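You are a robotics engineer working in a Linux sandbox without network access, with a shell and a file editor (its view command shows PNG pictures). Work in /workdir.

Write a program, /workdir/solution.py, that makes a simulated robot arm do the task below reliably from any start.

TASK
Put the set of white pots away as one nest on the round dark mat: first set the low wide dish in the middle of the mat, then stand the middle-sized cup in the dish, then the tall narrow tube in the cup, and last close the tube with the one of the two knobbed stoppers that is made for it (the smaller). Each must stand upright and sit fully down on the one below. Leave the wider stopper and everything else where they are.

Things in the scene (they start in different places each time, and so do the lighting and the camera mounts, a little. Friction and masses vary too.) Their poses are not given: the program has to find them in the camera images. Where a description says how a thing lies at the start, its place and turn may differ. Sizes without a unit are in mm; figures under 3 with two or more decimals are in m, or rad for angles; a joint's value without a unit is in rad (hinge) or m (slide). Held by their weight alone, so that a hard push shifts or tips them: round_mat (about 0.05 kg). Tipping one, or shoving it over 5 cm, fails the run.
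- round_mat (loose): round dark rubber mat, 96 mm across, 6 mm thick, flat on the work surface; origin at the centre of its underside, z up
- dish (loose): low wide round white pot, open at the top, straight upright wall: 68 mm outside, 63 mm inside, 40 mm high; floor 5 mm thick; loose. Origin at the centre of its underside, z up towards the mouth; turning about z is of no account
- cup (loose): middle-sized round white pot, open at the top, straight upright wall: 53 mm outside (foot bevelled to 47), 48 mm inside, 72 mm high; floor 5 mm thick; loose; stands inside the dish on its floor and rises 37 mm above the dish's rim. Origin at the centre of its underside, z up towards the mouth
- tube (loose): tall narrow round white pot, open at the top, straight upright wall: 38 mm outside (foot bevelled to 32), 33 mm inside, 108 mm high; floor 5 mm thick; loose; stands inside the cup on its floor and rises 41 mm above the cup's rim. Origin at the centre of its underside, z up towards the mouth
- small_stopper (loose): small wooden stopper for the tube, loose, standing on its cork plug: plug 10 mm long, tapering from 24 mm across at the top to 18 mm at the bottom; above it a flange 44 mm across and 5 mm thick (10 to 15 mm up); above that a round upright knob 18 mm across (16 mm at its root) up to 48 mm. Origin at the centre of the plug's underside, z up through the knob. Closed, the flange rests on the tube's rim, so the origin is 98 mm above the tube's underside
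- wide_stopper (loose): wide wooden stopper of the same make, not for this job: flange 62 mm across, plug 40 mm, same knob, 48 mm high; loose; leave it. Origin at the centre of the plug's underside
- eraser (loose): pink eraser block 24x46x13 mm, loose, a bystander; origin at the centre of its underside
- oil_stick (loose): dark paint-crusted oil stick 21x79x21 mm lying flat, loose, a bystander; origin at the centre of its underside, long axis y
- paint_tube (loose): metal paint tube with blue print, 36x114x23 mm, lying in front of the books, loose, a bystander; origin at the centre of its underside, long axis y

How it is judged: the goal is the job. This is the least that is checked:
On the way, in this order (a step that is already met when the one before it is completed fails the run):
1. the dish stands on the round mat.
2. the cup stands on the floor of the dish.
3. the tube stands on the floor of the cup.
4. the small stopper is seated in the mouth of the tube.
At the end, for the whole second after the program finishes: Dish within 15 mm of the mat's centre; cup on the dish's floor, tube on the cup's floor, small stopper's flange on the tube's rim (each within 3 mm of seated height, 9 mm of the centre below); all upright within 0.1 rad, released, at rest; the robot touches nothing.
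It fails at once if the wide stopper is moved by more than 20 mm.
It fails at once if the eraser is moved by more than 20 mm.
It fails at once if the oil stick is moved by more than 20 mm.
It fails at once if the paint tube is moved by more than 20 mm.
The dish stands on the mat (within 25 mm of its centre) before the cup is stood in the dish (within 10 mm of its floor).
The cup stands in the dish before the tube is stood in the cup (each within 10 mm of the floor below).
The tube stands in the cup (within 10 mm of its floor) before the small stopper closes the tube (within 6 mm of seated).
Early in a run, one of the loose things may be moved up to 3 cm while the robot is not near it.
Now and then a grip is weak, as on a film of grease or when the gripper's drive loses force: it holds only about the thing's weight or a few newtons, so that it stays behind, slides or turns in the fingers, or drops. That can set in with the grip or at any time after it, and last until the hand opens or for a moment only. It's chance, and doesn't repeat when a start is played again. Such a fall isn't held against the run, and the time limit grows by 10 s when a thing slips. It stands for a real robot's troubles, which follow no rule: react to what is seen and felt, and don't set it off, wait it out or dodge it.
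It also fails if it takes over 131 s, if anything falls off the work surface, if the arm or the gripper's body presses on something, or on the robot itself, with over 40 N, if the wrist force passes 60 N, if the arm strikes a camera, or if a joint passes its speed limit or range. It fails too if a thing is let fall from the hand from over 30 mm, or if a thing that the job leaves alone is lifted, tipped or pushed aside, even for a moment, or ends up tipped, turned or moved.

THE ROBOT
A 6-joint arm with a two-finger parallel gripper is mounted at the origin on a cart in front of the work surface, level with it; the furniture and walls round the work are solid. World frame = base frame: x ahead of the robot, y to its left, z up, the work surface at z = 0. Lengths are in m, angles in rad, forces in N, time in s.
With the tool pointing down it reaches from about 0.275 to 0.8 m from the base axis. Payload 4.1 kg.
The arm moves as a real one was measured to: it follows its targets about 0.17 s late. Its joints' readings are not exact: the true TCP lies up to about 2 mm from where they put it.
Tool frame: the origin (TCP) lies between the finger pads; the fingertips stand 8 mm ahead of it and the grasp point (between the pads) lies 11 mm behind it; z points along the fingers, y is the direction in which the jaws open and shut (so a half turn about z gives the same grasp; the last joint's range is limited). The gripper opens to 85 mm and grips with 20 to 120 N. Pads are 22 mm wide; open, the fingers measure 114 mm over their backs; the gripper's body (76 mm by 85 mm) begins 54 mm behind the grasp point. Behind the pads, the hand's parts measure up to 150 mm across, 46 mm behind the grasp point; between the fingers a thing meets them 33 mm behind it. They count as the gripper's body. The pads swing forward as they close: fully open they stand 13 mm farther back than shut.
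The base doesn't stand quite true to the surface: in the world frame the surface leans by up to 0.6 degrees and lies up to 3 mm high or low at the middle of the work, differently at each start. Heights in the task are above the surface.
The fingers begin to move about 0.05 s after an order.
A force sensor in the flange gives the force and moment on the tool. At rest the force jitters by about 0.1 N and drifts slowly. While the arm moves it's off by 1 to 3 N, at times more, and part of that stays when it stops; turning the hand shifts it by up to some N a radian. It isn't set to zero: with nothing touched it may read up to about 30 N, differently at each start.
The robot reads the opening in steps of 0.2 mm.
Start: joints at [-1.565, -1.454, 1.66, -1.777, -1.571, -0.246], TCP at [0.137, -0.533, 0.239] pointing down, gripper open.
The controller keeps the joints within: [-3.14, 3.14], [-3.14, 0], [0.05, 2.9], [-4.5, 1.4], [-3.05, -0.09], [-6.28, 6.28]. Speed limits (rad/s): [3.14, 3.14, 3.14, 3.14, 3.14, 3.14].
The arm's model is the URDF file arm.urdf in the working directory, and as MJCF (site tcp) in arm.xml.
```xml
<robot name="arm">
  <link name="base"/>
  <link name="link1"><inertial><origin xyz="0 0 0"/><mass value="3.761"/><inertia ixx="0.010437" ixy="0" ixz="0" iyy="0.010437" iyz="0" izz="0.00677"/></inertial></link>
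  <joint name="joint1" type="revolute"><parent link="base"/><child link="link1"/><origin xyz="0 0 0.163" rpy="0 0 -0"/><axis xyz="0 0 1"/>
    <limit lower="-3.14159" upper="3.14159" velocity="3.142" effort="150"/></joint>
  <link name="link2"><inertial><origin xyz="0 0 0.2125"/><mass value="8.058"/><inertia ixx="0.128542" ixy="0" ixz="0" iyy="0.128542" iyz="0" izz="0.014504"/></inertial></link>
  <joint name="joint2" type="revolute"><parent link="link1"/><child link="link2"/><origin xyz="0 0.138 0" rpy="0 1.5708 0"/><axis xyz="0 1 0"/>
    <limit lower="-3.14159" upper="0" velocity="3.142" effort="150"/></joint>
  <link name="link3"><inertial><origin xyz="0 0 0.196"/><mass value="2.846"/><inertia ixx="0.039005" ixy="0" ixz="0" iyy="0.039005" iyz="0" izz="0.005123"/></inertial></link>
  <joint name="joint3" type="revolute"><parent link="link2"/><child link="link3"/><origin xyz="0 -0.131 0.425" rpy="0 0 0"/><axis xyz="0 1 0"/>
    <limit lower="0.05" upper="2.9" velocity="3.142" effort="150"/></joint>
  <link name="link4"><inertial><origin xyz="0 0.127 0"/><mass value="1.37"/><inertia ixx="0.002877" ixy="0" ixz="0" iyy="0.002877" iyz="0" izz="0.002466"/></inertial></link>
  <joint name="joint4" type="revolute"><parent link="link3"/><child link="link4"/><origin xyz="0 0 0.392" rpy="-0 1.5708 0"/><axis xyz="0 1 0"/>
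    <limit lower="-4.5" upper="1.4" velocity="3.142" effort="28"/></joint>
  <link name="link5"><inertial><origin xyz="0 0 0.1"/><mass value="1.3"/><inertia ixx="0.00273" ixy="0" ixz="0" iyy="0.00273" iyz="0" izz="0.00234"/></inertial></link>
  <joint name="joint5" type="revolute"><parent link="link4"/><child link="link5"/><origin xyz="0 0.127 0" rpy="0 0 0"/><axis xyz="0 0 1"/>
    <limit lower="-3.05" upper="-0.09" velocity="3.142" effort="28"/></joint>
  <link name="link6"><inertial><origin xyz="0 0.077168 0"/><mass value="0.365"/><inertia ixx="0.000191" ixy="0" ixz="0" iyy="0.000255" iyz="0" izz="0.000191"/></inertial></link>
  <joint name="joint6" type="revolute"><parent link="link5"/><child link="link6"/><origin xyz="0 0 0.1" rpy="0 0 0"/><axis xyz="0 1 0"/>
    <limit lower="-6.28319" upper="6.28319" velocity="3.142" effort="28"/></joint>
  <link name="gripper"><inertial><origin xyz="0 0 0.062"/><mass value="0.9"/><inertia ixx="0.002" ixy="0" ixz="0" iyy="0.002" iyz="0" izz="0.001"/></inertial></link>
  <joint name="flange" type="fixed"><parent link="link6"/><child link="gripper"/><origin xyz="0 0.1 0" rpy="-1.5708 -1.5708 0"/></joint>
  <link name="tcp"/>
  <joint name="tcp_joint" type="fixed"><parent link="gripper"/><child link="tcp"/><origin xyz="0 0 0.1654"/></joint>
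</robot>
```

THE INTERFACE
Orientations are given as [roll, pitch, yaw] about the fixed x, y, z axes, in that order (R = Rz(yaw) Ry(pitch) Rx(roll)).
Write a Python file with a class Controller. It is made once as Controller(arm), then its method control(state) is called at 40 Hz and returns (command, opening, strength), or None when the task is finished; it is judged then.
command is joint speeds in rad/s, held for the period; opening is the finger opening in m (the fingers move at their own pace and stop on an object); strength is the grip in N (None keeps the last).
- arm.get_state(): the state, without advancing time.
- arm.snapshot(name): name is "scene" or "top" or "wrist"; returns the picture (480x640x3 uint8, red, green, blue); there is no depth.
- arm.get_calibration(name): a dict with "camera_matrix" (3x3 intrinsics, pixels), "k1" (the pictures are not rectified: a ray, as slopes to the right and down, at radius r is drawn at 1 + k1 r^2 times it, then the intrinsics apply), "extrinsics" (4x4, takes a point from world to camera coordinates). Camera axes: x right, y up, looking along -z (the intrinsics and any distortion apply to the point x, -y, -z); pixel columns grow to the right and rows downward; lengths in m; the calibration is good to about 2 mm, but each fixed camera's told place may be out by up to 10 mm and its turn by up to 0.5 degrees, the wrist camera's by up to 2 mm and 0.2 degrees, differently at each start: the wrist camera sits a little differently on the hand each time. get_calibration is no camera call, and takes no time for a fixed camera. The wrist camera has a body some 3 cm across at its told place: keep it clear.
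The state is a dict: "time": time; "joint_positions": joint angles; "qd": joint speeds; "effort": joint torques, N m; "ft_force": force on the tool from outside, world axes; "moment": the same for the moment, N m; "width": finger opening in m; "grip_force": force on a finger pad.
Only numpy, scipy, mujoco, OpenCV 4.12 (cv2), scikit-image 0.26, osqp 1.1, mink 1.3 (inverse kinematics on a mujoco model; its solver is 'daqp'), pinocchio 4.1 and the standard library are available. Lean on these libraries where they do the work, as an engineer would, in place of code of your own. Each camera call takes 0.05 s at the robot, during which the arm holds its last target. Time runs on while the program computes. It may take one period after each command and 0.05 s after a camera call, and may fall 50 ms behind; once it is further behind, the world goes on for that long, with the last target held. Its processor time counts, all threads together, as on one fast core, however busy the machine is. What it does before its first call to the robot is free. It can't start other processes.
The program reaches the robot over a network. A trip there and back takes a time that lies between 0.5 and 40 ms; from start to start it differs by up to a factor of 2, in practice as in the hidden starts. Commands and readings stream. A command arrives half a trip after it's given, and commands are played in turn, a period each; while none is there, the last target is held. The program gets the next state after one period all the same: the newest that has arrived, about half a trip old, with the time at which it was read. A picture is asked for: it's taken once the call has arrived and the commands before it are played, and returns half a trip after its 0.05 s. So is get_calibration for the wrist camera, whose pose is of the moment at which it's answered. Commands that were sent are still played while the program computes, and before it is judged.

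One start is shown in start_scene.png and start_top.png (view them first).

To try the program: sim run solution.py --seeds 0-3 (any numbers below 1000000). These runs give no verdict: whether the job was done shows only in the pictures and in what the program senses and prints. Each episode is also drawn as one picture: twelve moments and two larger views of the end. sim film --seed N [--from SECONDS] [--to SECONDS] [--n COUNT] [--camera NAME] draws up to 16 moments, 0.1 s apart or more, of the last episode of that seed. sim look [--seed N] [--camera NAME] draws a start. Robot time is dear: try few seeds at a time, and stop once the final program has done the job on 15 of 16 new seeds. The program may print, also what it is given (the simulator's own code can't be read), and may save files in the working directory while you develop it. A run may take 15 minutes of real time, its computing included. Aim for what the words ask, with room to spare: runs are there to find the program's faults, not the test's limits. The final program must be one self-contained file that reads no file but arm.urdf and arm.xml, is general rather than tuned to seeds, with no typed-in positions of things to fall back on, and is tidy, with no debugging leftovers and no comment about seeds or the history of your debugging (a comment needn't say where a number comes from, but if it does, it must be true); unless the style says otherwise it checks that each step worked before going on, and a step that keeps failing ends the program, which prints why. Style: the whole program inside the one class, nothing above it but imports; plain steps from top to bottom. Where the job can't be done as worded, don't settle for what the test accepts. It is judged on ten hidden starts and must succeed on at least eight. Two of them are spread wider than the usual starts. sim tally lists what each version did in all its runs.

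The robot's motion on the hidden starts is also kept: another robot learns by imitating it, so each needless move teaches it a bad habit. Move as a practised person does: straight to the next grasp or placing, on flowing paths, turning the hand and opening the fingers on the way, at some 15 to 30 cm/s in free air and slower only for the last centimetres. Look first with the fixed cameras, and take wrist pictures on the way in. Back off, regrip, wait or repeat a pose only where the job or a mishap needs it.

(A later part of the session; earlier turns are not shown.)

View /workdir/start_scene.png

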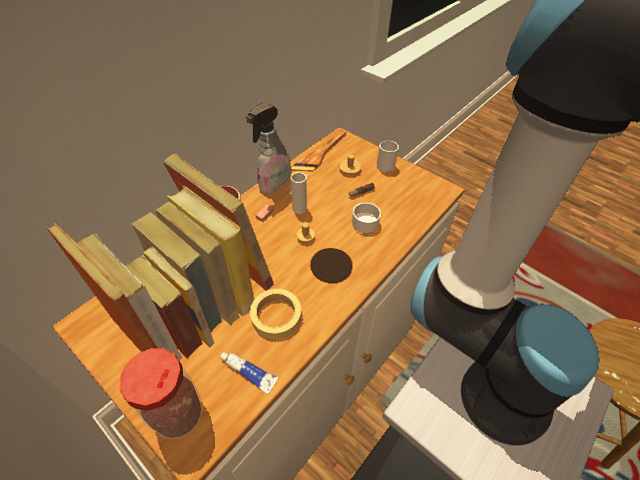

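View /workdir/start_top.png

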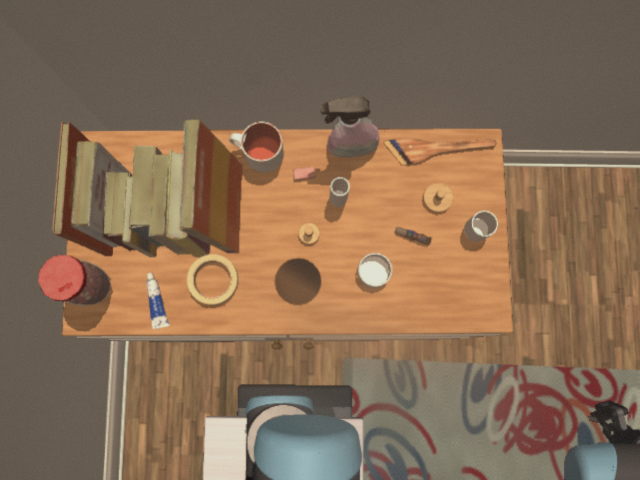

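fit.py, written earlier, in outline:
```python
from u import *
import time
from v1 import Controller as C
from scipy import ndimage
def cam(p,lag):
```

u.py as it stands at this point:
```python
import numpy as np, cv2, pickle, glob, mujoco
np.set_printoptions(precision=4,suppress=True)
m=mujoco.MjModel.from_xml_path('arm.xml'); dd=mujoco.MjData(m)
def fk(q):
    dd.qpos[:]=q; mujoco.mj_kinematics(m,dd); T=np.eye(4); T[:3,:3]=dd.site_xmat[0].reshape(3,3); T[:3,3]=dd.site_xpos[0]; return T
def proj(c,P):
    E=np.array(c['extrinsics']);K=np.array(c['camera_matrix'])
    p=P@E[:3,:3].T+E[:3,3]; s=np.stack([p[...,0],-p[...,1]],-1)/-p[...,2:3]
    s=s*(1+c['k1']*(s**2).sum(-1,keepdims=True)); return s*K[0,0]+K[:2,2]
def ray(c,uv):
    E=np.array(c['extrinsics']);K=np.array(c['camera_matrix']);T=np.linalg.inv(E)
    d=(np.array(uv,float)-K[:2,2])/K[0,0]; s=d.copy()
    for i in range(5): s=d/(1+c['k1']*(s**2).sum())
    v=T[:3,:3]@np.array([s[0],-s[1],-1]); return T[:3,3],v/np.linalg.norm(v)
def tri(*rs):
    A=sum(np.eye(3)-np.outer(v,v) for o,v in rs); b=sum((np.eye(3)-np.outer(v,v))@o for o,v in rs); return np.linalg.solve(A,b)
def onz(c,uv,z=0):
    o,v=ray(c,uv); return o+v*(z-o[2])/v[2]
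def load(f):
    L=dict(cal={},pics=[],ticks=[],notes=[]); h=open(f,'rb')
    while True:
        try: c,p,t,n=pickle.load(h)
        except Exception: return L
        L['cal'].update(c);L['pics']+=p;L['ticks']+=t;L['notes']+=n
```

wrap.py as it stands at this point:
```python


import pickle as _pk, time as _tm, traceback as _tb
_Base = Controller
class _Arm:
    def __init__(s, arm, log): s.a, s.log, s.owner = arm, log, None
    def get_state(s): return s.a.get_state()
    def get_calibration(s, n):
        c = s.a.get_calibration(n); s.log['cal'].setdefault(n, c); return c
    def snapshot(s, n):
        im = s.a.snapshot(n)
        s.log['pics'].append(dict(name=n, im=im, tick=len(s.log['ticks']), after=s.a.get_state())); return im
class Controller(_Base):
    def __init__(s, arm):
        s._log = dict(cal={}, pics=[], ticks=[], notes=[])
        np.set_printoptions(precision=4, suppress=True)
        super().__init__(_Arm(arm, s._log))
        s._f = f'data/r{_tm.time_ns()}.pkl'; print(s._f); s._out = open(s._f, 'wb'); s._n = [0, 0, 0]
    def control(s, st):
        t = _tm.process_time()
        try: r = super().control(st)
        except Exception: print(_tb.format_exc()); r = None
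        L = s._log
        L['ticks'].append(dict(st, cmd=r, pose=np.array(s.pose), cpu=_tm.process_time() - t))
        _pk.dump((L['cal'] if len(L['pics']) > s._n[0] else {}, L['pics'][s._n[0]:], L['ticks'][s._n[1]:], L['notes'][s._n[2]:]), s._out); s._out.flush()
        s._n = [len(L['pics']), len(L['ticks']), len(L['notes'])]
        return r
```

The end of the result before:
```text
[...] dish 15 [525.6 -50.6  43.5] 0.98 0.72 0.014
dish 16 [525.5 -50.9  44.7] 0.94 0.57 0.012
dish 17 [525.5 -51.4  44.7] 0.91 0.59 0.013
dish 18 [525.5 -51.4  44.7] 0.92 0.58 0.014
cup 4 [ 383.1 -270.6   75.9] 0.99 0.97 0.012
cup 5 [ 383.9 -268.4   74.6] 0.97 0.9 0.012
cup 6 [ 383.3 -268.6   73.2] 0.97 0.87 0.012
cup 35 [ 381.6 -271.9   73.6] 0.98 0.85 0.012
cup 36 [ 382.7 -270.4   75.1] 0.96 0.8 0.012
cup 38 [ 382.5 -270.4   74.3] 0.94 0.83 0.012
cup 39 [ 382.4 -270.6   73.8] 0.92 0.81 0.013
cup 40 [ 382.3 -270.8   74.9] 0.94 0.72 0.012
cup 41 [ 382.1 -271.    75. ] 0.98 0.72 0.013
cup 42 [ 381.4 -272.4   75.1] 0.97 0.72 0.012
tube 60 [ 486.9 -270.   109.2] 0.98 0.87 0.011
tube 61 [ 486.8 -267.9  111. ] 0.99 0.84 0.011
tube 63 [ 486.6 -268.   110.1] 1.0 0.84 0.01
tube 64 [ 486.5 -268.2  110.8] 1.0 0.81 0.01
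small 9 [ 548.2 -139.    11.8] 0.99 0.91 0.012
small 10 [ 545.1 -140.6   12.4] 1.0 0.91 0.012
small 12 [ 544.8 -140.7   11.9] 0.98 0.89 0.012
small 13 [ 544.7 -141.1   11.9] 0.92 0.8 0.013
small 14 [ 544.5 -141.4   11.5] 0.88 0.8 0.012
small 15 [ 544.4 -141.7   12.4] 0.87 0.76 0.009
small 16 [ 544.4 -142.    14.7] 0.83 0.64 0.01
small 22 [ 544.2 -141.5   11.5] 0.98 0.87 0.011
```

```bash
cd /workdir; cat > t.py <<'E'
from fit import *
G=dict(mat=[.437,-.105,.009],dish=[.525,-.05,.044],cup=[.382,-.271,.075],tube=[.486,-.268,.11],small=[.545,-.142,.018])
for lag in (.045,.05,.055,.06,.065):
    o=[]
    for n,ii,ref in (('dish',(8,9,22),11),('cup',(4,5,6,35),37),('tube',(60,),62),('small',(9,22),11)):
        r=locate(W[ref]['im'],cam(W[ref],lag),n,G[n])[0]
        o+=[locate(W[i]['im'],cam(W[i],lag),n,G[n])[0]-r for i in ii]
    print(lag,np.sqrt((np.array(o)**2).mean(0))*1e3)
d=pickle.load(open(sorted(glob.glob('data/p*'))[0],'rb'))
t=lambda u,v:(160+(u+.5)/4-.5,80+(v+.5)/4-.5); sc=lambda u,v:(120+(u+.5)/4-.5,60+(v+.5)/4-.5)
from scipy.optimize import least_squares
P=np.array([[.4866,-.268,.1105],[.3825,-.2705,.0745],[.5256,-.05,.044],[.4296,-.1178,.0095]])
cs={}
for n,px in (('top',[t(1071,662),t(1067,884),t(623,603),t(754,801)]),('scene',[sc(968,418),sc(1115,525),sc(709,686),sc(915,722)])):
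    c=d[n][1]; r=least_squares(lambda x:np.r_[(proj(c,P+x)-px).ravel(),x*50],np.zeros(3)); print(n,r.x,r.fun)
    S=np.eye(4);S[:3,3]=r.x; cs[n]=dict(c,extrinsics=c['extrinsics']@S)
ct,cc=cs['top'],cs['scene']
for n,a,b in [('table far right',(1380,188),(790,277)),('table near right',(1425,1002),(1310,478)),('book top near',(150,605),(458,620)),('book top far',(175,170),(153,445)),('book bot near',(330,688),(603,932)),('bottle head',(790,100),(485,225)),('nozzle',(662,115),(428,275)),('tape',(228,797),(626,1041))]:
  print(n,tri(ray(ct,t(*a)),ray(cc,sc(*b))))
for a in ((660,130),(700,138),(850,140),(855,90),(780,70)): print('head',onz(ct,t(*a),.235))
for a,z in (((770,308),0.01),((720,300),.01),((860,280),.01),((685,262),.04),((892,225),.06),((780,190),.17),((683,175),.17)): print('body',onz(ct,t(*a),z))
print('mug',onz(ct,t(423,245),.1),onz(ct,t(435,365),0),onz(ct,t(503,245),.1),onz(cc,sc(385,557),.1))
print('brush',onz(ct,t(990,335),.01),onz(ct,t(915,245),.01),onz(ct,t(1360,245),.01))
for z in (-.6,-.7,-.8,-.9): print(z,onz(ct,t(1450,260),z),onz(cc,sc(1300,130),z))
E
python t.py
```

```text
0.045 [3.2115 2.1686 1.2774]
0.05 [2.6327 1.4122 1.1856]
0.055 [2.1584 0.8555 1.0911]
0.06 [1.866  0.9453 1.0312]
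0.065 [1.832  1.5708 0.9857]
top [ 0.004  -0.001  -0.0044] [ 0.0778  0.3223  0.5842 -0.3244 -0.3309  0.6479 -0.3687 -0.6436  0.2017
 -0.052  -0.2178]
scene [-0.0087 -0.0037 -0.0043] [ 0.2882  0.1159  0.3528 -0.147   0.2512  0.1565 -0.9408 -0.1534 -0.433
 -0.1838 -0.2133]
table far right [ 0.7631 -0.4643 -0.0063]
table near right [ 0.3245 -0.4681 -0.0057]
book top near [0.4857 0.1437 0.293 ]
book top far [0.674  0.1384 0.2901]
book bot near [0.4863 0.1018 0.0141]
bottle head [ 0.7251 -0.1259  0.2387]
nozzle [ 0.7159 -0.0692  0.2421]
tape [0.4282 0.1514 0.0299]
head [ 0.7116 -0.0682  0.235 ]
head [ 0.7078 -0.0861  0.235 ]
head [ 0.7069 -0.1535  0.235 ]
head [ 0.7303 -0.1561  0.235 ]
head [ 0.7398 -0.1224  0.235 ]
body [ 0.6919 -0.1291  0.01  ]
body [ 0.6964 -0.1024  0.01  ]
body [ 0.7073 -0.1774  0.01  ]
body [ 0.7084 -0.0831  0.04  ]
body [ 0.7222 -0.1898  0.06  ]
body [ 0.7049 -0.1256  0.17  ]
body [ 0.7123 -0.0797  0.17  ]
mug [0.6995 0.0492 0.1   ] [0.6634 0.0504 0.    ] [0.6995 0.0091 0.1   ] [0.7091 0.0126 0.1   ]
brush [ 0.677  -0.2463  0.01  ] [ 0.7267 -0.2072  0.01  ] [ 0.7269 -0.4466  0.01  ]
-0.6 [ 0.9012 -0.6949 -0.6   ] [ 0.8267 -1.9144 -0.6   ]
-0.7 [ 0.9312 -0.7277 -0.7   ] [ 0.8792 -2.087  -0.7   ]
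-0.8 [ 0.9611 -0.7605 -0.8   ] [ 0.9317 -2.2596 -0.8   ]
-0.9 [ 0.991  -0.7933 -0.9   ] [ 0.9842 -2.4322 -0.9   ]
```

```bash
cd /workdir; cat > solution.py <<'E'
import cv2
import mink
import mujoco
import numpy as np
from scipy.interpolate import CubicHermiteSpline
from scipy.ndimage import gaussian_filter1d
from scipy.spatial.transform import Rotation


class Controller:
    """Nests dish, cup and tube on the mat and closes the tube with the small stopper.

    A hand pose is (x, y, z, yaw, pitch) of the TCP; pitch 0 points straight down.
    The steps are generators that yield one command per control period.
    """

    DT = 0.025
    STRENGTH = 25.0
    TRIES = 6
    PICTURE_AGE = 0.057  # age of a wrist picture when the call returns

    # Each thing is recognised by a circle (rim or flange) of RADIUS, EDGE above its underside.
    RADIUS = dict(mat=0.048, dish=0.034, cup=0.0265, tube=0.019, wide_stopper=0.031, stopper=0.022)
    EDGE = dict(mat=0.006, dish=0.040, cup=0.072, tube=0.108, wide_stopper=0.015, stopper=0.015)
    HEIGHT = dict(EDGE, wide_stopper=0.048, stopper=0.048)
    POTS = ("dish", "cup", "tube")

    # The job in order: what each thing goes on, and how far above that one's underside it sits.
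    BELOW = dict(dish="mat", cup="dish", tube="cup", stopper="tube")
    SEAT = dict(dish=0.006, cup=0.005, tube=0.005, stopper=0.098)
    GRIP_HEIGHT = dict(dish=0.018, cup=0.048, tube=0.082, stopper=0.030)
    GRIP_WIDTH = dict(dish=0.068, cup=0.053, tube=0.038, stopper=0.018)

    # The work surface (x0, x1, y0, y1) and the fixed furniture to keep clear of (..., height).
    SURFACE = (0.32, 0.76, -0.47, 0.47)
    FURNITURE = dict(
        books=(0.48, 0.69, 0.10, 0.47, 0.295),
        jar=(0.37, 0.48, 0.35, 0.47, 0.20),
        tape=(0.372, 0.484, 0.095, 0.21, 0.03),
        mug=(0.66, 0.745, 0.008, 0.115, 0.105),
        bottle=(0.69, 0.76, -0.19, -0.075, 0.15),
        bottle_head=(0.704, 0.75, -0.16, -0.065, 0.245),
        brush=(0.677, 0.74, -0.45, -0.205, 0.02),
        wall=(0.93, 1.0, -0.8, 0.5, 0.6),
    )
    CELL = 0.004  # of the height map
    CORNER = np.array([0.0, -0.8])
    MARGINS = np.arange(6) * CELL

    def __init__(self, arm):
        cv2.setNumThreads(1)
        self.arm = arm
        self.model = mujoco.MjModel.from_xml_path("arm.xml")
        self.target = mink.Configuration(self.model)
        self.scratch = mink.Configuration(self.model)
        self.task = mink.FrameTask("tcp", "site", position_cost=1.0, orientation_cost=0.3)
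        self.limits = [mink.ConfigurationLimit(self.model),
                       mink.VelocityLimit(self.model, {f"joint{i}": 2.4 for i in range(1, 7)})]
        self.cells = self.grid(self.CORNER, self.CORNER + (1.0, 1.3), self.CELL, 0.01)
        x, y = self.cells[..., 0], self.cells[..., 1]
        self.furniture = np.full(x.shape, -0.01, np.float32)
        for x0, x1, y0, y1, height in self.FURNITURE.values():
            inside = (x > x0) & (x < x1) & (y > y0) & (y < y1)
            self.furniture[inside] = np.maximum(self.furniture[inside], height)
        self.clutter = np.zeros(x.shape, bool)  # low bystanders
        self.at = {}  # where the underside of each thing is
        self.held = None
        self.hang = np.zeros(3)  # underside of the held thing in the tool frame
        self.opening = 0.085
        self.queue = np.zeros((0, 5))  # pose changes of the periods to come
        self.steps = self.run()

    def control(self, state):
        self.state = state
        return next(self.steps, None)

    # ------------------------------------------------------------------ the job

    def run(self):
        self.target.update(self.state["joint_positions"])
        tool = self.tool()
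        self.pose = np.r_[tool[:3, 3], np.arctan2(tool[1, 0], tool[0, 0]), 0.0]
        self.wrist = self.arm.get_calibration("wrist")
        self.mount = self.wrist["extrinsics"] @ tool
        self.survey()
        for name, below in self.BELOW.items():
            for _ in range(self.TRIES):
                trouble = (yield from self.pick(name)) or (yield from self.place(name))
                if not trouble:
                    break
                print(f"{name}: {trouble}")
                yield from self.recover(name)
                if self.seated(name):
                    break
            else:
                print(f"Giving up: the {name} is not on the {below} after {self.TRIES} tries.")
                return
            print(f"{name}: seated on the {below}")
        yield from self.move_to_height(self.pose[2] + 0.06)
        yield from self.wait(0.2)

    def pick(self, name):
        """Grips the standing thing from above. Returns what went wrong, if anything."""
        self.opening = min(0.085, self.GRIP_WIDTH[name] + 0.024)
        entry = self.HEIGHT[name] - self.GRIP_HEIGHT[name] + 0.008

        def aim():
            return self.best_turn(self.at[name] + (0, 0, self.GRIP_HEIGHT[name]), name)

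        def look(view):
            return self.update(view, name, 0.055)

        trouble = yield from self.approach(name, aim, look, entry)
        return trouble or (yield from self.grip(name))

    def grip(self, name):
        """Closes the fingers, slowly as they meet the thing, and checks that they hold it."""
        width = self.GRIP_WIDTH[name]
        for _ in range(60):
            self.opening = max(0.0, self.opening - (0.004 if self.opening > width + 0.008 else 0.0015))
            yield self.tick()
            if self.state["grip_force"] > 0.7 * self.STRENGTH and abs(self.state["width"] - width) < 0.005:
                self.opening = 0.0
                self.held = name
                self.hang = self.transform(np.linalg.inv(self.tool()), self.at[name]) * (1, 0, 1)
                return None
        return "no firm grip"

    def place(self, name):
        """Sets the held thing down on the one below it. Returns what went wrong, if anything."""
        below = self.BELOW[name]
        gap = 0.003

        def aim():
            seat = self.at[below] + (0, 0, self.SEAT[name] + gap)
            goal = self.best_turn(seat + (0, 0, self.hang[2]), below)
            goal[:3] = seat - self.rotation(goal) @ self.hang
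            return goal

        def look(view):
            self.update(view, below, 0.055 if below == "mat" else 0.012)
            return self.check_hold(view)

        trouble = yield from self.approach(below, aim, look, self.HEIGHT[below] - self.SEAT[name])
        if trouble:
            return trouble
        yield from self.touch_down(gap + 0.005)
        yield from self.release()
        if not (self.update(self.picture("wrist"), name, 0.012) and self.seated(name)):
            return "does not sit right"
        return None

    def seated(self, name):
        off = self.at[name] - self.at[self.BELOW[name]] - (0, 0, self.SEAT[name])
        return np.hypot(*off[:2]) < (0.011 if name == "dish" else 0.009) and abs(off[2]) < 0.008

    def release(self):
        self.at[self.held] = self.transform(self.tool(), self.hang)
        self.opening = min(0.085, self.GRIP_WIDTH[self.held] + 0.016)
        self.held = None
        for _ in range(30):
            yield self.tick()
            if self.state["width"] > self.opening - 0.008:
                break

    def recover(self, name):
        self.halt()
        if self.held and self.state["width"] > self.GRIP_WIDTH[name] - 0.005:
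            yield from self.move_to_height(self.at[name][2] + self.hang[2] + 0.001)
            yield from self.wait(0.2)
            yield from self.release()
        self.held = None
        self.opening = min(0.085, self.GRIP_WIDTH[name] + 0.024)
        yield from self.wait(0.4)
        self.update(self.picture("wrist"), name, 0.06)

    # ------------------------------------------------------------------ moving

    def tick(self):
        """The command that takes the arm one period further along the queued path."""
        if len(self.queue):
            self.pose = self.pose + self.queue[0]
            self.queue = self.queue[1:]
        return self.step_towards(self.target, self.pose, self.DT), self.opening, self.STRENGTH

    def wait(self, seconds):
        for _ in range(round(seconds / self.DT)):
            yield self.tick()

    def halt(self):
        self.queue = self.queue[:0]

    def move_to_height(self, z):
        rise = z - self.pose[2]
        self.add_stroke((0, 0, rise, 0, 0), self.profile(rise, 0.2))
        while len(self.queue):
            yield self.tick()

    def approach(self, name, aim, look, entry):
        """Flows to the pose aim() at the named thing, correcting it from two wrist pictures.

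        The last `entry` metres are straight down. Returns what went wrong, if anything.
        """
        wanted, self.opening = self.opening, self.opening if self.held else max(self.opening, self.state["width"])
        self.map_heights(name)
        departure, arrival = self.plan(aim(), entry)
        trouble = yield from self.follow(departure + 4)
        self.opening = wanted
        for periods in (arrival - departure - 16, 10):
            trouble = trouble or (yield from self.follow(periods))
            if trouble:
                return trouble
            view = self.picture("wrist")
            seen = look(view)
            if periods != 10:
                self.look_around(view, name)
            self.steer(aim(), entry)
        if not seen:
            return "not seen where it should be"
        return (yield from self.follow(len(self.queue) - (4 if self.held else 0)))

    def follow(self, periods):
        """Plays the queued path while feeling for a lost grip or a bump."""
        usual = self.state["ft_force"]
        for _ in range(periods):
            yield self.tick()
            if np.linalg.norm(self.state["ft_force"] - usual) > 15:
                return "bumped into something"
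            usual = 0.9 * usual + 0.1 * self.state["ft_force"]
            if self.held and self.state["width"] < self.GRIP_WIDTH[self.held] - 0.006:
                return "slipped out of the fingers"
        return None

    def touch_down(self, depth):
        """Lowers the hand slowly, by `depth` at most, until the held thing is felt to stand."""
        periods = round(depth / (0.012 * self.DT))
        self.add_stroke((0, 0, -depth, 0, 0), np.full(periods, 1 / periods))
        forces = [self.state["ft_force"][2]]
        for _ in range(len(self.queue) + 6):
            yield self.tick()
            forces.append(self.state["ft_force"][2])
            if len(forces) > 4 and forces[-1] > np.median(forces) + 3:
                break
        self.halt()
        self.add_stroke((0, 0, self.tool()[2, 3] - self.pose[2], 0, 0), np.full(2, 0.5))
        yield from self.wait(0.05)

    def profile(self, distance, speed):
        """Shares of a stroke per period: a smooth start, a steady stretch and a smooth stop."""
        ramp = np.clip(np.sqrt(abs(distance) / 0.45), 0.075, 0.5)
        steady = max(abs(distance) / speed, ramp)
        shares = np.convolve(np.ones(round(steady / self.DT)), np.hanning(round(ramp / self.DT) + 2)[1:-1])
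        return shares / shares.sum()

    def add_stroke(self, change, shares, delay=0):
        """Lays a stroke over the queued ones, so that they blend into one path."""
        end = delay + len(shares)
        self.queue = np.pad(self.queue, ((0, max(0, end - len(self.queue))), (0, 0)))
        self.queue[delay:end] += np.outer(shares, change)

    def span(self, change):
        """Length of a level move, a turn counting as some distance."""
        return max(np.hypot(*change[:2]), 0.16 * abs(change[3]), 0.3 * abs(change[4]))

    def plan(self, goal, entry):
        """Queues an arch to the goal: rise, crossing and descent overlap as far as is clear.

        Returns the periods at which the crossing starts and ends.
        """
        self.halt()
        start, body = self.pose, self.body()
        across = (goal - start) * (1, 1, 0, 1, 1)
        over = self.profile(self.span(across), 0.26)
        progress = np.cumsum(over)
        gone, left = progress * self.span(across), (1 - progress) * self.span(across)
        room = self.room(np.array([start, goal]), body)
        margin = np.minimum(room[0] + 0.4 * gone, room[1] + 0.4 * left)
        floor = self.floor(start + np.outer(progress, across), body, margin) + 0.01
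        floor[left < 0.04] = np.maximum(floor[left < 0.04], goal[2] + entry + 0.02)
        top = max(floor.max() + min(0.02, 0.2 * gone[-1]), start[2])
        floor[gone < 0.0005] = 0.0
        up = self.profile(top - start[2], 0.22)
        down = self.profile(top - goal[2], 0.15 if self.held else 0.18)

        def done(shares, delay):
            return np.interp(np.arange(len(over)) + delay, np.arange(len(shares)), np.cumsum(shares), left=0)

        departure = 0
        while np.any(start[2] + (top - start[2]) * done(up, departure) < floor - 1e-4):
            departure += 1
        height = start[2] + (top - start[2]) * done(up, departure)
        descent = max(0, len(up) - len(down))
        while np.any(height - (top - goal[2]) * done(down, departure - descent) < floor - 1e-4):
            descent += 1
        self.add_stroke((0, 0, top - start[2], 0, 0), up)
        self.add_stroke(across, over, departure)
        self.add_stroke((0, 0, goal[2] - top, 0, 0), down, descent)
        return departure, departure + len(over)

    def steer(self, goal, entry):
        """Bends the queued path to a corrected goal, or plans anew if it is too late for that."""
        change = goal - self.pose - self.queue.sum(0)
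        shares = self.profile(max(self.span(change), abs(change[2])), 0.2)
        periods_left = np.sum(self.pose[2] + np.cumsum(self.queue[:, 2]) > goal[2] + entry)
        if self.span(change) * shares[periods_left:].sum() < 0.0015:
            self.add_stroke(change, shares)
        else:
            self.plan(goal, entry - 0.01)

    # ------------------------------------------------------------------ geometry

    def tool(self, joints=None):
        self.scratch.update(self.state["joint_positions"] if joints is None else joints)
        return self.scratch.get_transform_frame_to_world("tcp", "site").as_matrix()

    def step_towards(self, configuration, pose, seconds):
        turn = mink.SO3.from_matrix(self.rotation(pose))
        self.task.set_target(mink.SE3.from_rotation_and_translation(turn, pose[:3]))
        speeds = mink.solve_ik(configuration, [self.task], seconds, "daqp", 1e-8, limits=self.limits)
        configuration.integrate_inplace(speeds, seconds)
        return speeds

    @staticmethod
    def rotation(pose):
        angles = np.stack([np.full_like(pose[..., 3], np.pi), pose[..., 4], pose[..., 3]], -1)
        return Rotation.from_euler("xyz", angles).as_matrix()

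    @staticmethod
    def transform(frame, points):
        return points @ frame[:3, :3].T + frame[:3, 3]

    @staticmethod
    def grid(low, high, step, z):
        x, y = np.meshgrid(np.arange(low[0], high[0], step), np.arange(low[1], high[1], step), indexing="ij")
        return np.dstack([x, y, np.full_like(x, z)])

    @staticmethod
    def circle(count):
        angle = np.linspace(0, 2 * np.pi, count, endpoint=False)
        return np.c_[np.cos(angle), np.sin(angle), np.zeros(count)]

    def hull(self, name):
        """Points that enclose an upright thing, from its underside."""
        ring = self.circle(20)
        if name in self.POTS or name == "mat":
            levels = (self.RADIUS[name], 0.0), (self.RADIUS[name], self.HEIGHT[name])
        else:
            levels = (0.009, 0.0), (self.RADIUS[name], 0.01), (self.RADIUS[name], 0.015), (0.009, 0.048)
        return np.vstack([radius * ring + (0, 0, z) for radius, z in levels])

    def hand_parts(self, opening):
        """The hand as boxes of points in the tool frame; the first four are the fingers."""
        half, tip = opening / 2, 0.008 - 0.013 * (max(opening, 0.0) / 0.085) ** 2.4
        boxes = [((-0.011, half, tip - 0.038), (0.011, half + 0.0145, tip)),
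                 ((-0.011, -half - 0.0145, tip - 0.038), (0.011, -half, tip)),
                 ((-0.02, half, -0.08), (0.02, half + 0.033, tip - 0.038)),
                 ((-0.02, -half - 0.033, -0.08), (0.02, -half, tip - 0.038)),
                 ((-0.02, -0.075, -0.115), (0.02, 0.075, tip - 0.065)),  # knuckles
                 ((-0.038, -0.043, -0.22), (0.038, 0.043, -0.065)),  # body and flange
                 ((0.04, -0.018, -0.155), (0.1, 0.024, -0.115))]  # camera
        return [np.mgrid[tuple(slice(a, b, 1j * np.ceil((b - a) / step + 1))
                               for a, b, step in zip(low, high, (0.013, 0.013, 0.04)))].reshape(3, -1).T
                for low, high in boxes]

    def body(self):
        """Points of the hand, with room to let go, and of what it holds, in the tool frame."""
        if not self.held:
            return np.vstack(self.hand_parts(self.opening))
        width = self.GRIP_WIDTH[self.held]
        return np.vstack(self.hand_parts(min(0.085, width + 0.016)) + [self.hang + self.hull(self.held) * (1, 1, -1)])

    def map_heights(self, goal):
        """Maps the height of everything but the thing headed for, widened by each of the margins."""
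        heights = np.maximum(self.furniture, np.float32(0.034) * self.clutter - np.float32(0.01))
        for name in sorted(self.at, key=lambda name: self.at[name][2] + self.HEIGHT[name]):
            place = self.at[name]
            if name != self.held and np.hypot(*(place - self.at[goal])[:2]) > 0.015:
                row, column = np.rint((place[:2] - self.CORNER) / self.CELL).astype(int)
                cv2.circle(heights, (column, row), round(self.RADIUS[name] / self.CELL),
                           place[2] + self.HEIGHT[name], cv2.FILLED)
        self.heights = np.array([cv2.dilate(heights, cv2.getStructuringElement(cv2.MORPH_ELLIPSE, (2 * k + 1,) * 2))
                                 for k in range(len(self.MARGINS))])

    def footprint(self, poses, body):
        """Height-map rows and columns under the body's points, and the points' heights over the TCP."""
        points = body @ self.rotation(poses).transpose(0, 2, 1)
        cells = np.rint((points[..., :2] + poses[:, None, :2] - self.CORNER) / self.CELL).astype(int)
        cells = np.clip(cells, 0, np.array(self.clutter.shape) - 1)
        return cells[..., 0], cells[..., 1], points[..., 2]

    def floor(self, poses, body, margins):
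        """The lowest TCP height at which each pose keeps its margin."""
        rows, columns, rise = self.footprint(poses, body)
        layers = np.clip(margins / self.CELL, 0, len(self.MARGINS) - 1).astype(int)
        return (self.heights[layers[:, None], rows, columns] - rise).max(1)

    def room(self, poses, body):
        """The sideways clearance of each pose; negative if it collides."""
        rows, columns, rise = self.footprint(poses, body)
        clear = (self.heights[:, rows, columns] - rise).max(2) + 0.004 < poses[:, 2]
        return (clear.sum(0) - 1) * self.CELL

    def best_turn(self, position, name):
        """The downward pose at the position that has the most room for the least turning."""
        end = self.pose + self.queue.sum(0)
        yaw = end[3]
        if not len(self.queue):
            yaw += np.arctan2(position[1], position[0]) - np.arctan2(end[1], end[0])
        turns = np.radians(np.arange(-180, 181, 10))
        poses = np.array([(*position, yaw + turn, 0.0) for turn in turns])
        squeeze = np.interp(self.room(poses, self.body()), (-0.004, 0, 0.008, 0.012, 0.02), (20, 8, 2.5, 1, 0))
        cost = squeeze + abs(turns) + 100 * (abs(poses[:, 3]) > 4.5)
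        if len(self.queue):
            cost += 1.2 * (turns != 0)
        return poses[cost.argmin()]

    # ------------------------------------------------------------------ seeing

    def picture(self, camera):
        """A picture with its calibration and a mask of what the hand leaves in sight."""
        before = self.arm.get_state()
        image = self.arm.snapshot(camera)
        after = self.arm.get_state()
        sight = np.ones(image.shape[:2], np.uint8)
        if camera != "wrist":
            return dict(self.arm.get_calibration(camera), image=image, sight=sight)
        track = CubicHermiteSpline(*([before[key], after[key]] for key in ("time", "joint_positions", "qd")))
        tool = self.tool(track(after["time"] - self.PICTURE_AGE))
        view = dict(self.wrist, extrinsics=self.mount @ np.linalg.inv(tool), image=image, sight=sight, tool=tool)
        for part in self.hand_parts(after["width"])[:4]:
            view = self.without(view, self.transform(tool, part))
        return view

    def without(self, view, points):
        """The view with the outline of the points taken out of sight."""
        if self.transform(view["extrinsics"], points)[:, 2].max() > -0.02:
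            return view
        outline = cv2.convexHull(np.rint(self.project(view, points)).astype(np.int32))
        sight = cv2.fillConvexPoly(view["sight"].copy(), outline, 0)
        return dict(view, sight=cv2.polylines(sight, [outline], True, 0, 5))

    def past_held(self, view):
        if not self.held:
            return view
        return self.without(view, self.transform(view["tool"], self.hang) + self.hull(self.held))

    def project(self, view, points):
        seen = self.transform(view["extrinsics"], points).astype(np.float32)
        right, down = seen[..., 0] / -seen[..., 2], seen[..., 1] / seen[..., 2]
        scale = 1 + view["k1"] * np.minimum(right ** 2 + down ** 2, 2)
        k = view["camera_matrix"]
        return np.stack([k[0, 0] * scale * right + k[0, 2], k[1, 1] * scale * down + k[1, 2]], -1).astype(np.float32)

    def sample(self, view, points):
        """Colours at a 2-D array of world points, and which of the points are in sight."""
        pixels = self.project(view, points)
        colours = cv2.remap(view["image"], pixels, None, cv2.INTER_LINEAR, borderMode=cv2.BORDER_REPLICATE)
        return colours.astype(np.float32), cv2.remap(view["sight"], pixels, None, cv2.INTER_NEAREST) > 0

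    @staticmethod
    def edge_field(colours, noise):
        """Cosine and sine of twice the edge normal's angle, fading out for edges under the noise."""
        smooth = cv2.GaussianBlur(colours, (0, 0), 0.6)
        a, b = cv2.Scharr(smooth, -1, 0, 1, scale=1 / 32), cv2.Scharr(smooth, -1, 1, 0, scale=1 / 32)
        aa, bb, ab = (cv2.transform(product, np.ones((1, 3)) / 3) for product in (a * a, b * b, a * b))
        total = aa + bb + noise ** 2
        return (aa - bb) / total, 2 * ab / total

    def ring_score(self, colours, sight, radius, noise):
        """For each cell, the share of a circle round it (radius in cells) that runs along edges."""
        i, j = np.mgrid[(slice(-int(radius) - 3, int(radius) + 4),) * 2]
        weight = np.exp(-0.5 * ((np.hypot(i, j) - radius) / 0.6) ** 2)
        kernel = weight / weight.sum() * np.exp(2j * np.arctan2(j, i))
        cos, sin = self.edge_field(colours, noise)
        return cv2.filter2D(cos * sight, -1, kernel.real.copy()) + cv2.filter2D(sin * sight, -1, kernel.imag.copy())

    @staticmethod
    def disc_share(mask, radius):
        disc = cv2.getStructuringElement(cv2.MORPH_ELLIPSE, (2 * int(radius) + 1,) * 2)
        return cv2.filter2D(mask.astype(np.float32), -1, disc / disc.sum())

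    def on_surface(self, points, margin):
        x0, x1, y0, y1 = self.SURFACE
        return np.all((points[..., :2] > (x0 + margin, y0 + margin)) & (points[..., :2] < (x1 - margin, y1 - margin)), -1)

    def wood_colour(self, view):
        points = self.cells[::4, ::4]
        colours, sight = self.sample(view, points)
        bare = sight & self.on_surface(points, 0.01) & (self.furniture[::4, ::4] < 0)
        return np.median(colours[bare], 0) + 1

    def spot(self, view, name, others):
        """The best place for the standing thing in the top picture, and how well it fits there."""
        step = 0.002
        x0, x1, y0, y1 = self.SURFACE
        points = self.grid((x0 - 0.04, y0 - 0.04), (x1, y1 - 0.15), step, self.EDGE[name])
        colours, sight = self.sample(view, points)
        red, green, blue = np.moveaxis((colours + 1) / self.wood_colour(view), 2, 0)
        radius = self.RADIUS[name] / step
        score = self.ring_score(colours, sight, radius, 2.0)
        if name == "mat":
            score *= self.disc_share(red < 0.6, radius - 1)
        elif name in self.POTS:
            score *= self.disc_share((blue > 1.35 * red) & (blue > 0.5), radius - 1)
        else:
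            knob = self.ring_score(*self.sample(view, points + (0, 0, 0.033)), 0.009 / step, 2.0)
            score = 0.7 * score + 0.3 * cv2.dilate(knob, np.ones((3, 3)))
            score *= self.disc_share((green > 0.92 * red) & (blue < 1.4 * red) & (red > 0.4), radius - 1.5)
            score *= np.clip(2 * self.disc_share(green > 0.85, radius - 1.5), 0.6, 1)
        free = self.on_surface(points, -0.005)
        for x0, x1, y0, y1, _ in self.FURNITURE.values():
            free &= ~((points[..., 0] > x0) & (points[..., 0] < x1) & (points[..., 1] > y0) & (points[..., 1] < y1))
        for other, place in others.items():
            free &= np.hypot(points[..., 0] - place[0], points[..., 1] - place[1]) > self.RADIUS[other] + 0.012
        best = np.unravel_index(np.argmax(score * free), score.shape)
        return points[best] * (1, 1, 0), score[best]

    def survey(self):
        """Finds all the things, the large ones first, in one picture from above."""
        view = self.picture("top")
        for name in self.RADIUS:
            self.at[name] = self.spot(view, name, self.at)[0]
        self.map_clutter(view, np.s_[:, :])

    def map_clutter(self, view, window):
        """Marks what is neither wood nor a known thing as a low bystander."""
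        wood = self.wood_colour(view)
        for name, place in self.at.items():
            if name != self.held:
                view = self.without(view, place + self.hull(name) * (1.1, 1.1, 1))
        colours, sight = self.sample(view, self.cells[window])
        red, _, blue = np.moveaxis((colours + 1) / wood, 2, 0)
        odd = (blue > 1.35 * red) & sight & self.on_surface(self.cells[window], 0.02)
        odd = cv2.morphologyEx(odd.astype(np.uint8), cv2.MORPH_OPEN, np.ones((3, 3))) > 0
        self.clutter[window] = np.where(sight, odd, self.clutter[window])

    def look_around(self, view, name):
        """Brings the map up to date round the named thing: its neighbours may have been moved."""
        for other, place in list(self.at.items()):
            if other != self.held and place[2] < 0.009 and 0.02 < np.hypot(*(place - self.at[name])[:2]) < 0.15:
                if not any(self.BELOW[top] == other and self.seated(top) for top in self.BELOW):
                    self.update(view, other, 0.045, least=0.7)
        row, column = ((self.at[name][:2] - self.CORNER) / self.CELL).astype(int)
        self.map_clutter(self.past_held(view), np.s_[row - 25:row + 26, column - 25:column + 26])
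        self.map_heights(name)

    def update(self, view, name, reach, least=None):
        """Looks for the standing thing within reach of where it was; True if it is seen."""
        place, cover = self.locate(self.past_held(view), name, self.at[name], reach)
        found = cover > (least or (0.3 if self.held else 0.55))
        if found:
            self.at[name] = place
        return found

    def check_hold(self, view):
        """Measures how the thing hangs in the fingers, as it may have slid down in them."""
        for slide in (0.0, 0.008, 0.016, 0.024):
            place, cover = self.locate(view, self.held, self.transform(view["tool"], self.hang + (0, 0, slide)), 0.005)
            if cover > 0.4:
                self.hang = self.transform(np.linalg.inv(view["tool"]), place)
                return True
        return False

    def locate(self, view, name, guess, reach):
        """Fits the thing's circle in a wrist picture: where its underside is, and the share seen."""
        pot = name in self.POTS
        radius, lift = 0.99 * self.RADIUS[name], np.array([0, 0, self.EDGE[name]])
        step, size = 0.0011, radius + reach + 0.004
        points = self.grid(guess - size, guess + size, step, guess[2] + lift[2])
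        score = self.ring_score(*self.sample(view, points), (radius - 0.00125 * pot) / step, 1.0)
        score *= np.hypot(points[..., 0] - guess[0], points[..., 1] - guess[1]) < reach
        centre = points[np.unravel_index(score.argmax(), score.shape)]

        # Refine on a pair of edges: both sides of a rim, or the top and bottom of a disc.
        eye = np.linalg.inv(view["extrinsics"])[:3, 3]
        outward = self.circle(96)
        for band in (0.003, 0.0015):
            offsets, spacing = np.linspace(-band, band, 31, retstep=True)
            first = centre + radius * outward
            facing = np.sum((eye - first) * outward, 1) > 0
            second = first - (0.0025 * outward if pot else np.outer(facing, (0, 0, 0.005)))
            response, valid = 1.0, True
            for edge in (first, second):
                colours, sight = self.sample(view, edge[:, None] + offsets[:, None] * outward[:, None])
                slope = gaussian_filter1d(colours, 0.0003 / spacing, 1, order=1, mode="nearest")
                response = response * (np.linalg.norm(slope, axis=2) * 0.001 / spacing + 3)
                valid = valid & sight[:, 15]
            found = offsets[response.argmax(1)]
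            valid &= (abs(found) < 0.9 * band) & (response.max(1) > 36)
            # The circle's apparent size gives its distance, if enough of it shows.
            terms = np.c_[outward[:, :2], np.full(96, valid.mean() > 0.45)]
            weight = 1.0 * valid
            for scale in (0.002, 0.001, 0.0006, 0.0004, 0.0004):
                fit = np.linalg.lstsq(terms * weight[:, None], found * weight, rcond=None)[0]
                error = found - terms @ fit
                weight = valid / (1 + (error / scale) ** 2)
            fit = np.clip(fit, -band, band)
            centre = eye + (centre + (fit[0], fit[1], 0) - eye) * radius / (radius + fit[2])
        return centre - lift, np.mean(valid & (abs(error) < 0.0005))
E
python - <<'E'
s=open('/workdir/wrap.py').read()
s=s.replace("im=im, tick","im=im if len(s.log['pics'])<62 else im[::8,::8].copy(), tick")
s+='''    def locate(s, view, name, guess, reach):
        r = super().locate(view, name, guess, reach)
        s._log['notes'].append(dict(kind='locate', t=s.state['time'], pic=len(s._log['pics']) - 1, name=name, guess=guess, reach=reach, res=r, held=s.held, tool=view['tool'], ext=view['extrinsics'], hang=s.hang, sight=np.packbits(view['sight'])))
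        return r
    def plan(s, goal, entry):
        r = super().plan(goal, entry)
        s._log['notes'].append(dict(kind='plan', t=s.state['time'], start=s.pose, goal=goal, r=r, n=len(s.queue), room=s.room(goal[None], s.body()), top=s.pose[2] + np.cumsum(s.queue[:, 2]).max()))
        return r
'''
open('/workdir/wrap.py','w').write(s)
E
cat > rep.py <<'E'
from u import *
import sys
f=sys.argv[1]; f=sorted(glob.glob('data/r*'))[int(f)] if len(f)<4 else f
L=load(f);T=L['ticks']
for n in L['notes']:
    if n['kind']=='plan': print(f"{n['t']:.2f} PLAN",n['goal'],n['r'],n['n'],'room',n['room'],'top',round(n['top'],3))
    elif n['kind']=='locate':
        p=n['res'][0]; h=n['name']==n['held']
        print(f"{n['t']:.2f}   pic{n['pic']} {n['name']:12s}",'HANG' if h else '    ',np.round(1e3*((np.linalg.inv(n['tool'])@np.r_[p,1])[:3] if h else p),1),'d',np.round((p-n['guess'])*1e3,1),'cover %.2f'%n['res'][1])
    else: print(n)
print('cpu',[(round(t['time'],1),round(t['cpu'],3)) for t in T if t['cpu']>.025])
# traces
t=np.array([k['time'] for k in T]);P=np.array([fk(k['joint_positions'])[:3,3] for k in T]);v=np.r_[0,np.linalg.norm(np.diff(P,axis=0),axis=1)/np.maximum(np.diff(t),1e-3)]
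F=np.array([k['ft_force'] for k in T]);F-=F[0]
im=np.full((800,1800,3),255,np.uint8)
for r,(ys,lo,hi,lab) in enumerate((([v],0,.4,'speed 0-.4'),([P[:,2]],0,.3,'z 0-.3'),([[k['width']*500 for k in T],[k['grip_force'] for k in T]],0,50,'width/2, grip 0-50'),(F.T,-10,30,'force -10..30'))):
    for y,c in zip(ys,((200,0,0),(0,140,0),(0,0,220))): cv2.polylines(im,[np.c_[t/t[-1]*1790,200*r+195-190*(np.array(y)-lo)/(hi-lo)].astype(np.int32)],0,c)
    cv2.putText(im,lab,(5,200*r+15),0,.5,(0,0,0));cv2.line(im,(0,200*r+196),(1800,200*r+196),(150,150,150))
for s in range(0,int(t[-1])+1,1 if t[-1]<45 else 5): cv2.putText(im,str(s),(int(s/t[-1]*1790),798),0,.4,(0,0,0))
cv2.imwrite('a.png',im)
from solution import Controller as C
ims=[]
for i,p in enumerate(L['pics']):
    v=cv2.resize(p['im'][...,::-1],(640,480))
    for n in L['notes']:
        if n['kind']=='locate' and n['pic']==i:
            for u in proj(dict(L['cal']['wrist'],extrinsics=n['ext']),n['res'][0]+C.circle(24)*C.RADIUS[n['name']]+(0,0,C.EDGE[n['name']])): cv2.circle(v,np.rint(u).astype(int),2,(0,255,0) if n['res'][1]>.4 else (0,0,255),-1)
    v=cv2.resize(v,(384,288),interpolation=cv2.INTER_AREA);cv2.putText(v,f"{i} t{p['after']['time']:.1f}",(3,14),0,.5,(255,255,255));ims.append(v)
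ims+=[ims[0]*0]*(-len(ims)%5)
cv2.imwrite('m.png',np.vstack([np.hstack(ims[i:i+5]) for i in range(0,len(ims),5)]))
E
cat solution.py wrap.py > dev.py; time sim run dev.py --seeds 1; python rep.py -1
```

```text
seed 1: stopped at 22.27 s: the force at the wrist passed 60 N (22.27 s, 0.19 s of it while the program computed)
  peaks (forces smoothed over 0.04 s; joint_speed as a share of its limit): {'wrist_N': 78.36, 'joint_speed': 0.26}
  printed:
    data/r1799216308161962277.pkl
    dish: seated on the mat
    cup: seated on the dish
    tube: seated on the cup
    stopper: not seen where it should be
seed 1 drawn, picture: /workdir/pics/film_4_1.png
1 run
0.00 PLAN [ 0.464   0.038   0.018  -1.6636  0.    ] (0, 120) 141 room [0.02] top 0.239
2.99   pic1 dish              [471.8  26.1   3.3] d [  7.8 -11.9   3.3] cover 0.97
2.99   pic1 stopper           [498.2 -93.2  -5.6] d [  8.2 -13.2  -5.6] cover 1.00
3.32   pic2 dish              [472.5  27.8   1.3] d [ 0.7  1.8 -2. ] cover 0.99
4.22 PLAN [ 0.412  -0.308   0.0277 -2.539   0.    ] (2, 74) 89 room [0.02] top 0.133
5.78   pic3 mat               [ 420.6 -321.9    1.9] d [  8.6 -13.9   1.9] cover 0.89
5.78   pic3 dish         HANG [ 0.5 -1.1 18.9] d [ 0.4 -1.1 -0.1] cover 0.71
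5.78   pic3 cup               [ 477.  -331.6    3.9] d [-37.    8.4   3.9] cover 0.25
5.78   pic3 tube              [ 499.5 -229.1   -0. ] d [-20.5   8.9  -0. ] cover 0.18
6.11   pic4 mat               [ 420.8 -322.5    1.7] d [ 0.2 -0.6 -0.2] cover 0.60
6.11   pic4 dish         HANG [ 0.5 -1.1 18.8] d [-0.  -0.   0.1] cover 0.73
7.12   pic5 dish              [ 421.1 -322.3    8.2] d [0.2 0.1 0.2] cover 0.97
7.12 PLAN [ 0.514  -0.34    0.048  -2.4711  0.    ] (6, 41) 61 room [0.02] top 0.119
7.92   pic6 cup               [ 524.6 -353.7    0.9] d [ 10.6 -13.7   0.9] cover 0.45
7.92   pic6 dish              [ 421.8 -321.8    8.4] d [0.7 0.5 0.2] cover 0.99
7.92   pic6 tube              [ 503.3 -279.1   -0. ] d [-16.7 -41.1  -0. ] cover 0.00
8.26   pic7 cup               [ 523.9 -353.5    1.2] d [  9.9 -13.5   1.2] cover 0.97
8.26 PLAN [ 0.5239 -0.3535  0.0492 -2.4711  0.    ] (0, 15) 33 room [0.02] top 0.11
9.49 PLAN [ 0.4218 -0.3218  0.0648 -2.5292  0.    ] (12, 49) 72 room [0.02] top 0.14
10.42   pic8 dish              [ 423.1 -322.3    8.2] d [ 1.3 -0.5 -0.2] cover 0.91
10.42   pic8 cup          HANG [ 0.1 -1.  48.7] d [ 0.6 -0.9 -0.3] cover 0.67
10.42   pic8 tube              [ 515.9 -282.    -0. ] d [ -4.1 -44.   -0. ] cover 0.24
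10.74   pic9 dish              [ 421.5 -322.     8.8] d [-1.6  0.3  0.6] cover 0.55
10.74   pic9 cup          HANG [ 0.1 -1.1 48.7] d [ 0. -0. -0.] cover 0.68
12.07   pic10 cup               [ 421.7 -322.4   12.8] d [ 0.1 -0.3  0.3] cover 0.95
12.07 PLAN [ 0.52   -0.238   0.082  -2.3068  0.    ] (6, 45) 65 room [0.02] top 0.156
12.97   pic11 tube              [ 531.6 -251.     0.5] d [ 11.6 -13.    0.5] cover 1.00
12.97   pic11 wide_stopper      [ 601.7 -201.8   -4.7] d [ 23.7 -37.8  -4.7] cover 0.31
13.31   pic12 tube              [ 531.  -251.2    0.5] d [-0.7 -0.1 -0. ] cover 1.00
14.27 PLAN [ 0.4217 -0.3224  0.1031 -2.5177  0.    ] (12, 51) 85 room [0.02] top 0.21
15.24   pic13 cup               [ 421.8 -321.9   14.1] d [0.1 0.5 1.3] cover 0.93
15.24   pic13 tube         HANG [ 0.4 -1.1 82.2] d [ 0.5 -1.1  0.1] cover 0.64
15.57   pic14 cup               [ 422.2 -322.1   13.6] d [ 0.4 -0.2 -0.5] cover 0.61
15.57   pic14 tube         HANG [ 0.3 -1.1 82.2] d [ 0.  0. -0.] cover 0.64
17.18   pic15 tube              [ 422.1 -321.8   17.6] d [-0.3  0.4  0.3] cover 0.99
17.18 PLAN [ 0.4982 -0.0932  0.0244 -2.0522  0.    ] (12, 68) 88 room [0.02] top 0.16
18.67   pic16 stopper           [500.3 -88.1  -7.8] d [ 2.   5.  -2.3] cover 0.58
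18.67   pic16 wide_stopper      [ 590.7 -175.7   -3.8] d [ 12.7 -11.7  -3.8] cover 0.90
19.00   pic17 stopper           [498.3 -91.1  -3.5] d [-1.9 -3.   4.4] cover 0.86
19.98 PLAN [ 0.4221 -0.3218  0.1487 -2.5227  0.    ] (4, 60) 74 room [0.02] top 0.199
21.18   pic18 tube              [ 422.1 -321.8   17.2] d [-0.1  0.1 -0.4] cover 0.98
21.18   pic18 stopper      HANG [-1.6 -1.1 34. ] d [ 1.9  0.2 -3.9] cover 0.35
21.18   pic18 stopper      HANG [-2.5 -1.3 36.5] d [2.7 0.7 1.7] cover 0.39
21.18   pic18 stopper      HANG [-8.8 -1.5 53.6] d [ 7.6  4.8 -7.4] cover 0.23
21.18   pic18 stopper      HANG [-8.9 -1.5 57.3] d [ 7.6  4.8 -3.2] cover 0.26
21.51   pic19 tube              [ 422.7 -321.    17.6] d [0.7 0.7 0.4] cover 0.62
21.51   pic19 stopper      HANG [ 1.  -0.9 26.7] d [-0.3 -1.3  3.4] cover 0.40
21.51   pic19 stopper      HANG [-2.3 -1.3 36.2] d [2.6 0.4 1.9] cover 0.40
21.51   pic19 stopper      HANG [-4.4 -1.5 41.8] d [4.4 1.4 4.4] cover 0.33
21.51   pic19 stopper      HANG [-8.2 -1.5 55.6] d [ 7.5  3.7 -1.4] cover 0.25
cpu [(0.0, 0.331), (3.0, 0.026), (5.8, 0.048), (7.9, 0.031), (10.4, 0.031), (10.7, 0.03), (13.0, 0.027), (15.2, 0.029), (18.7, 0.04), (21.2, 0.056), (21.5, 0.043)]

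real	0m42.154s
user	0m0.043s
sys	0m0.017s
```

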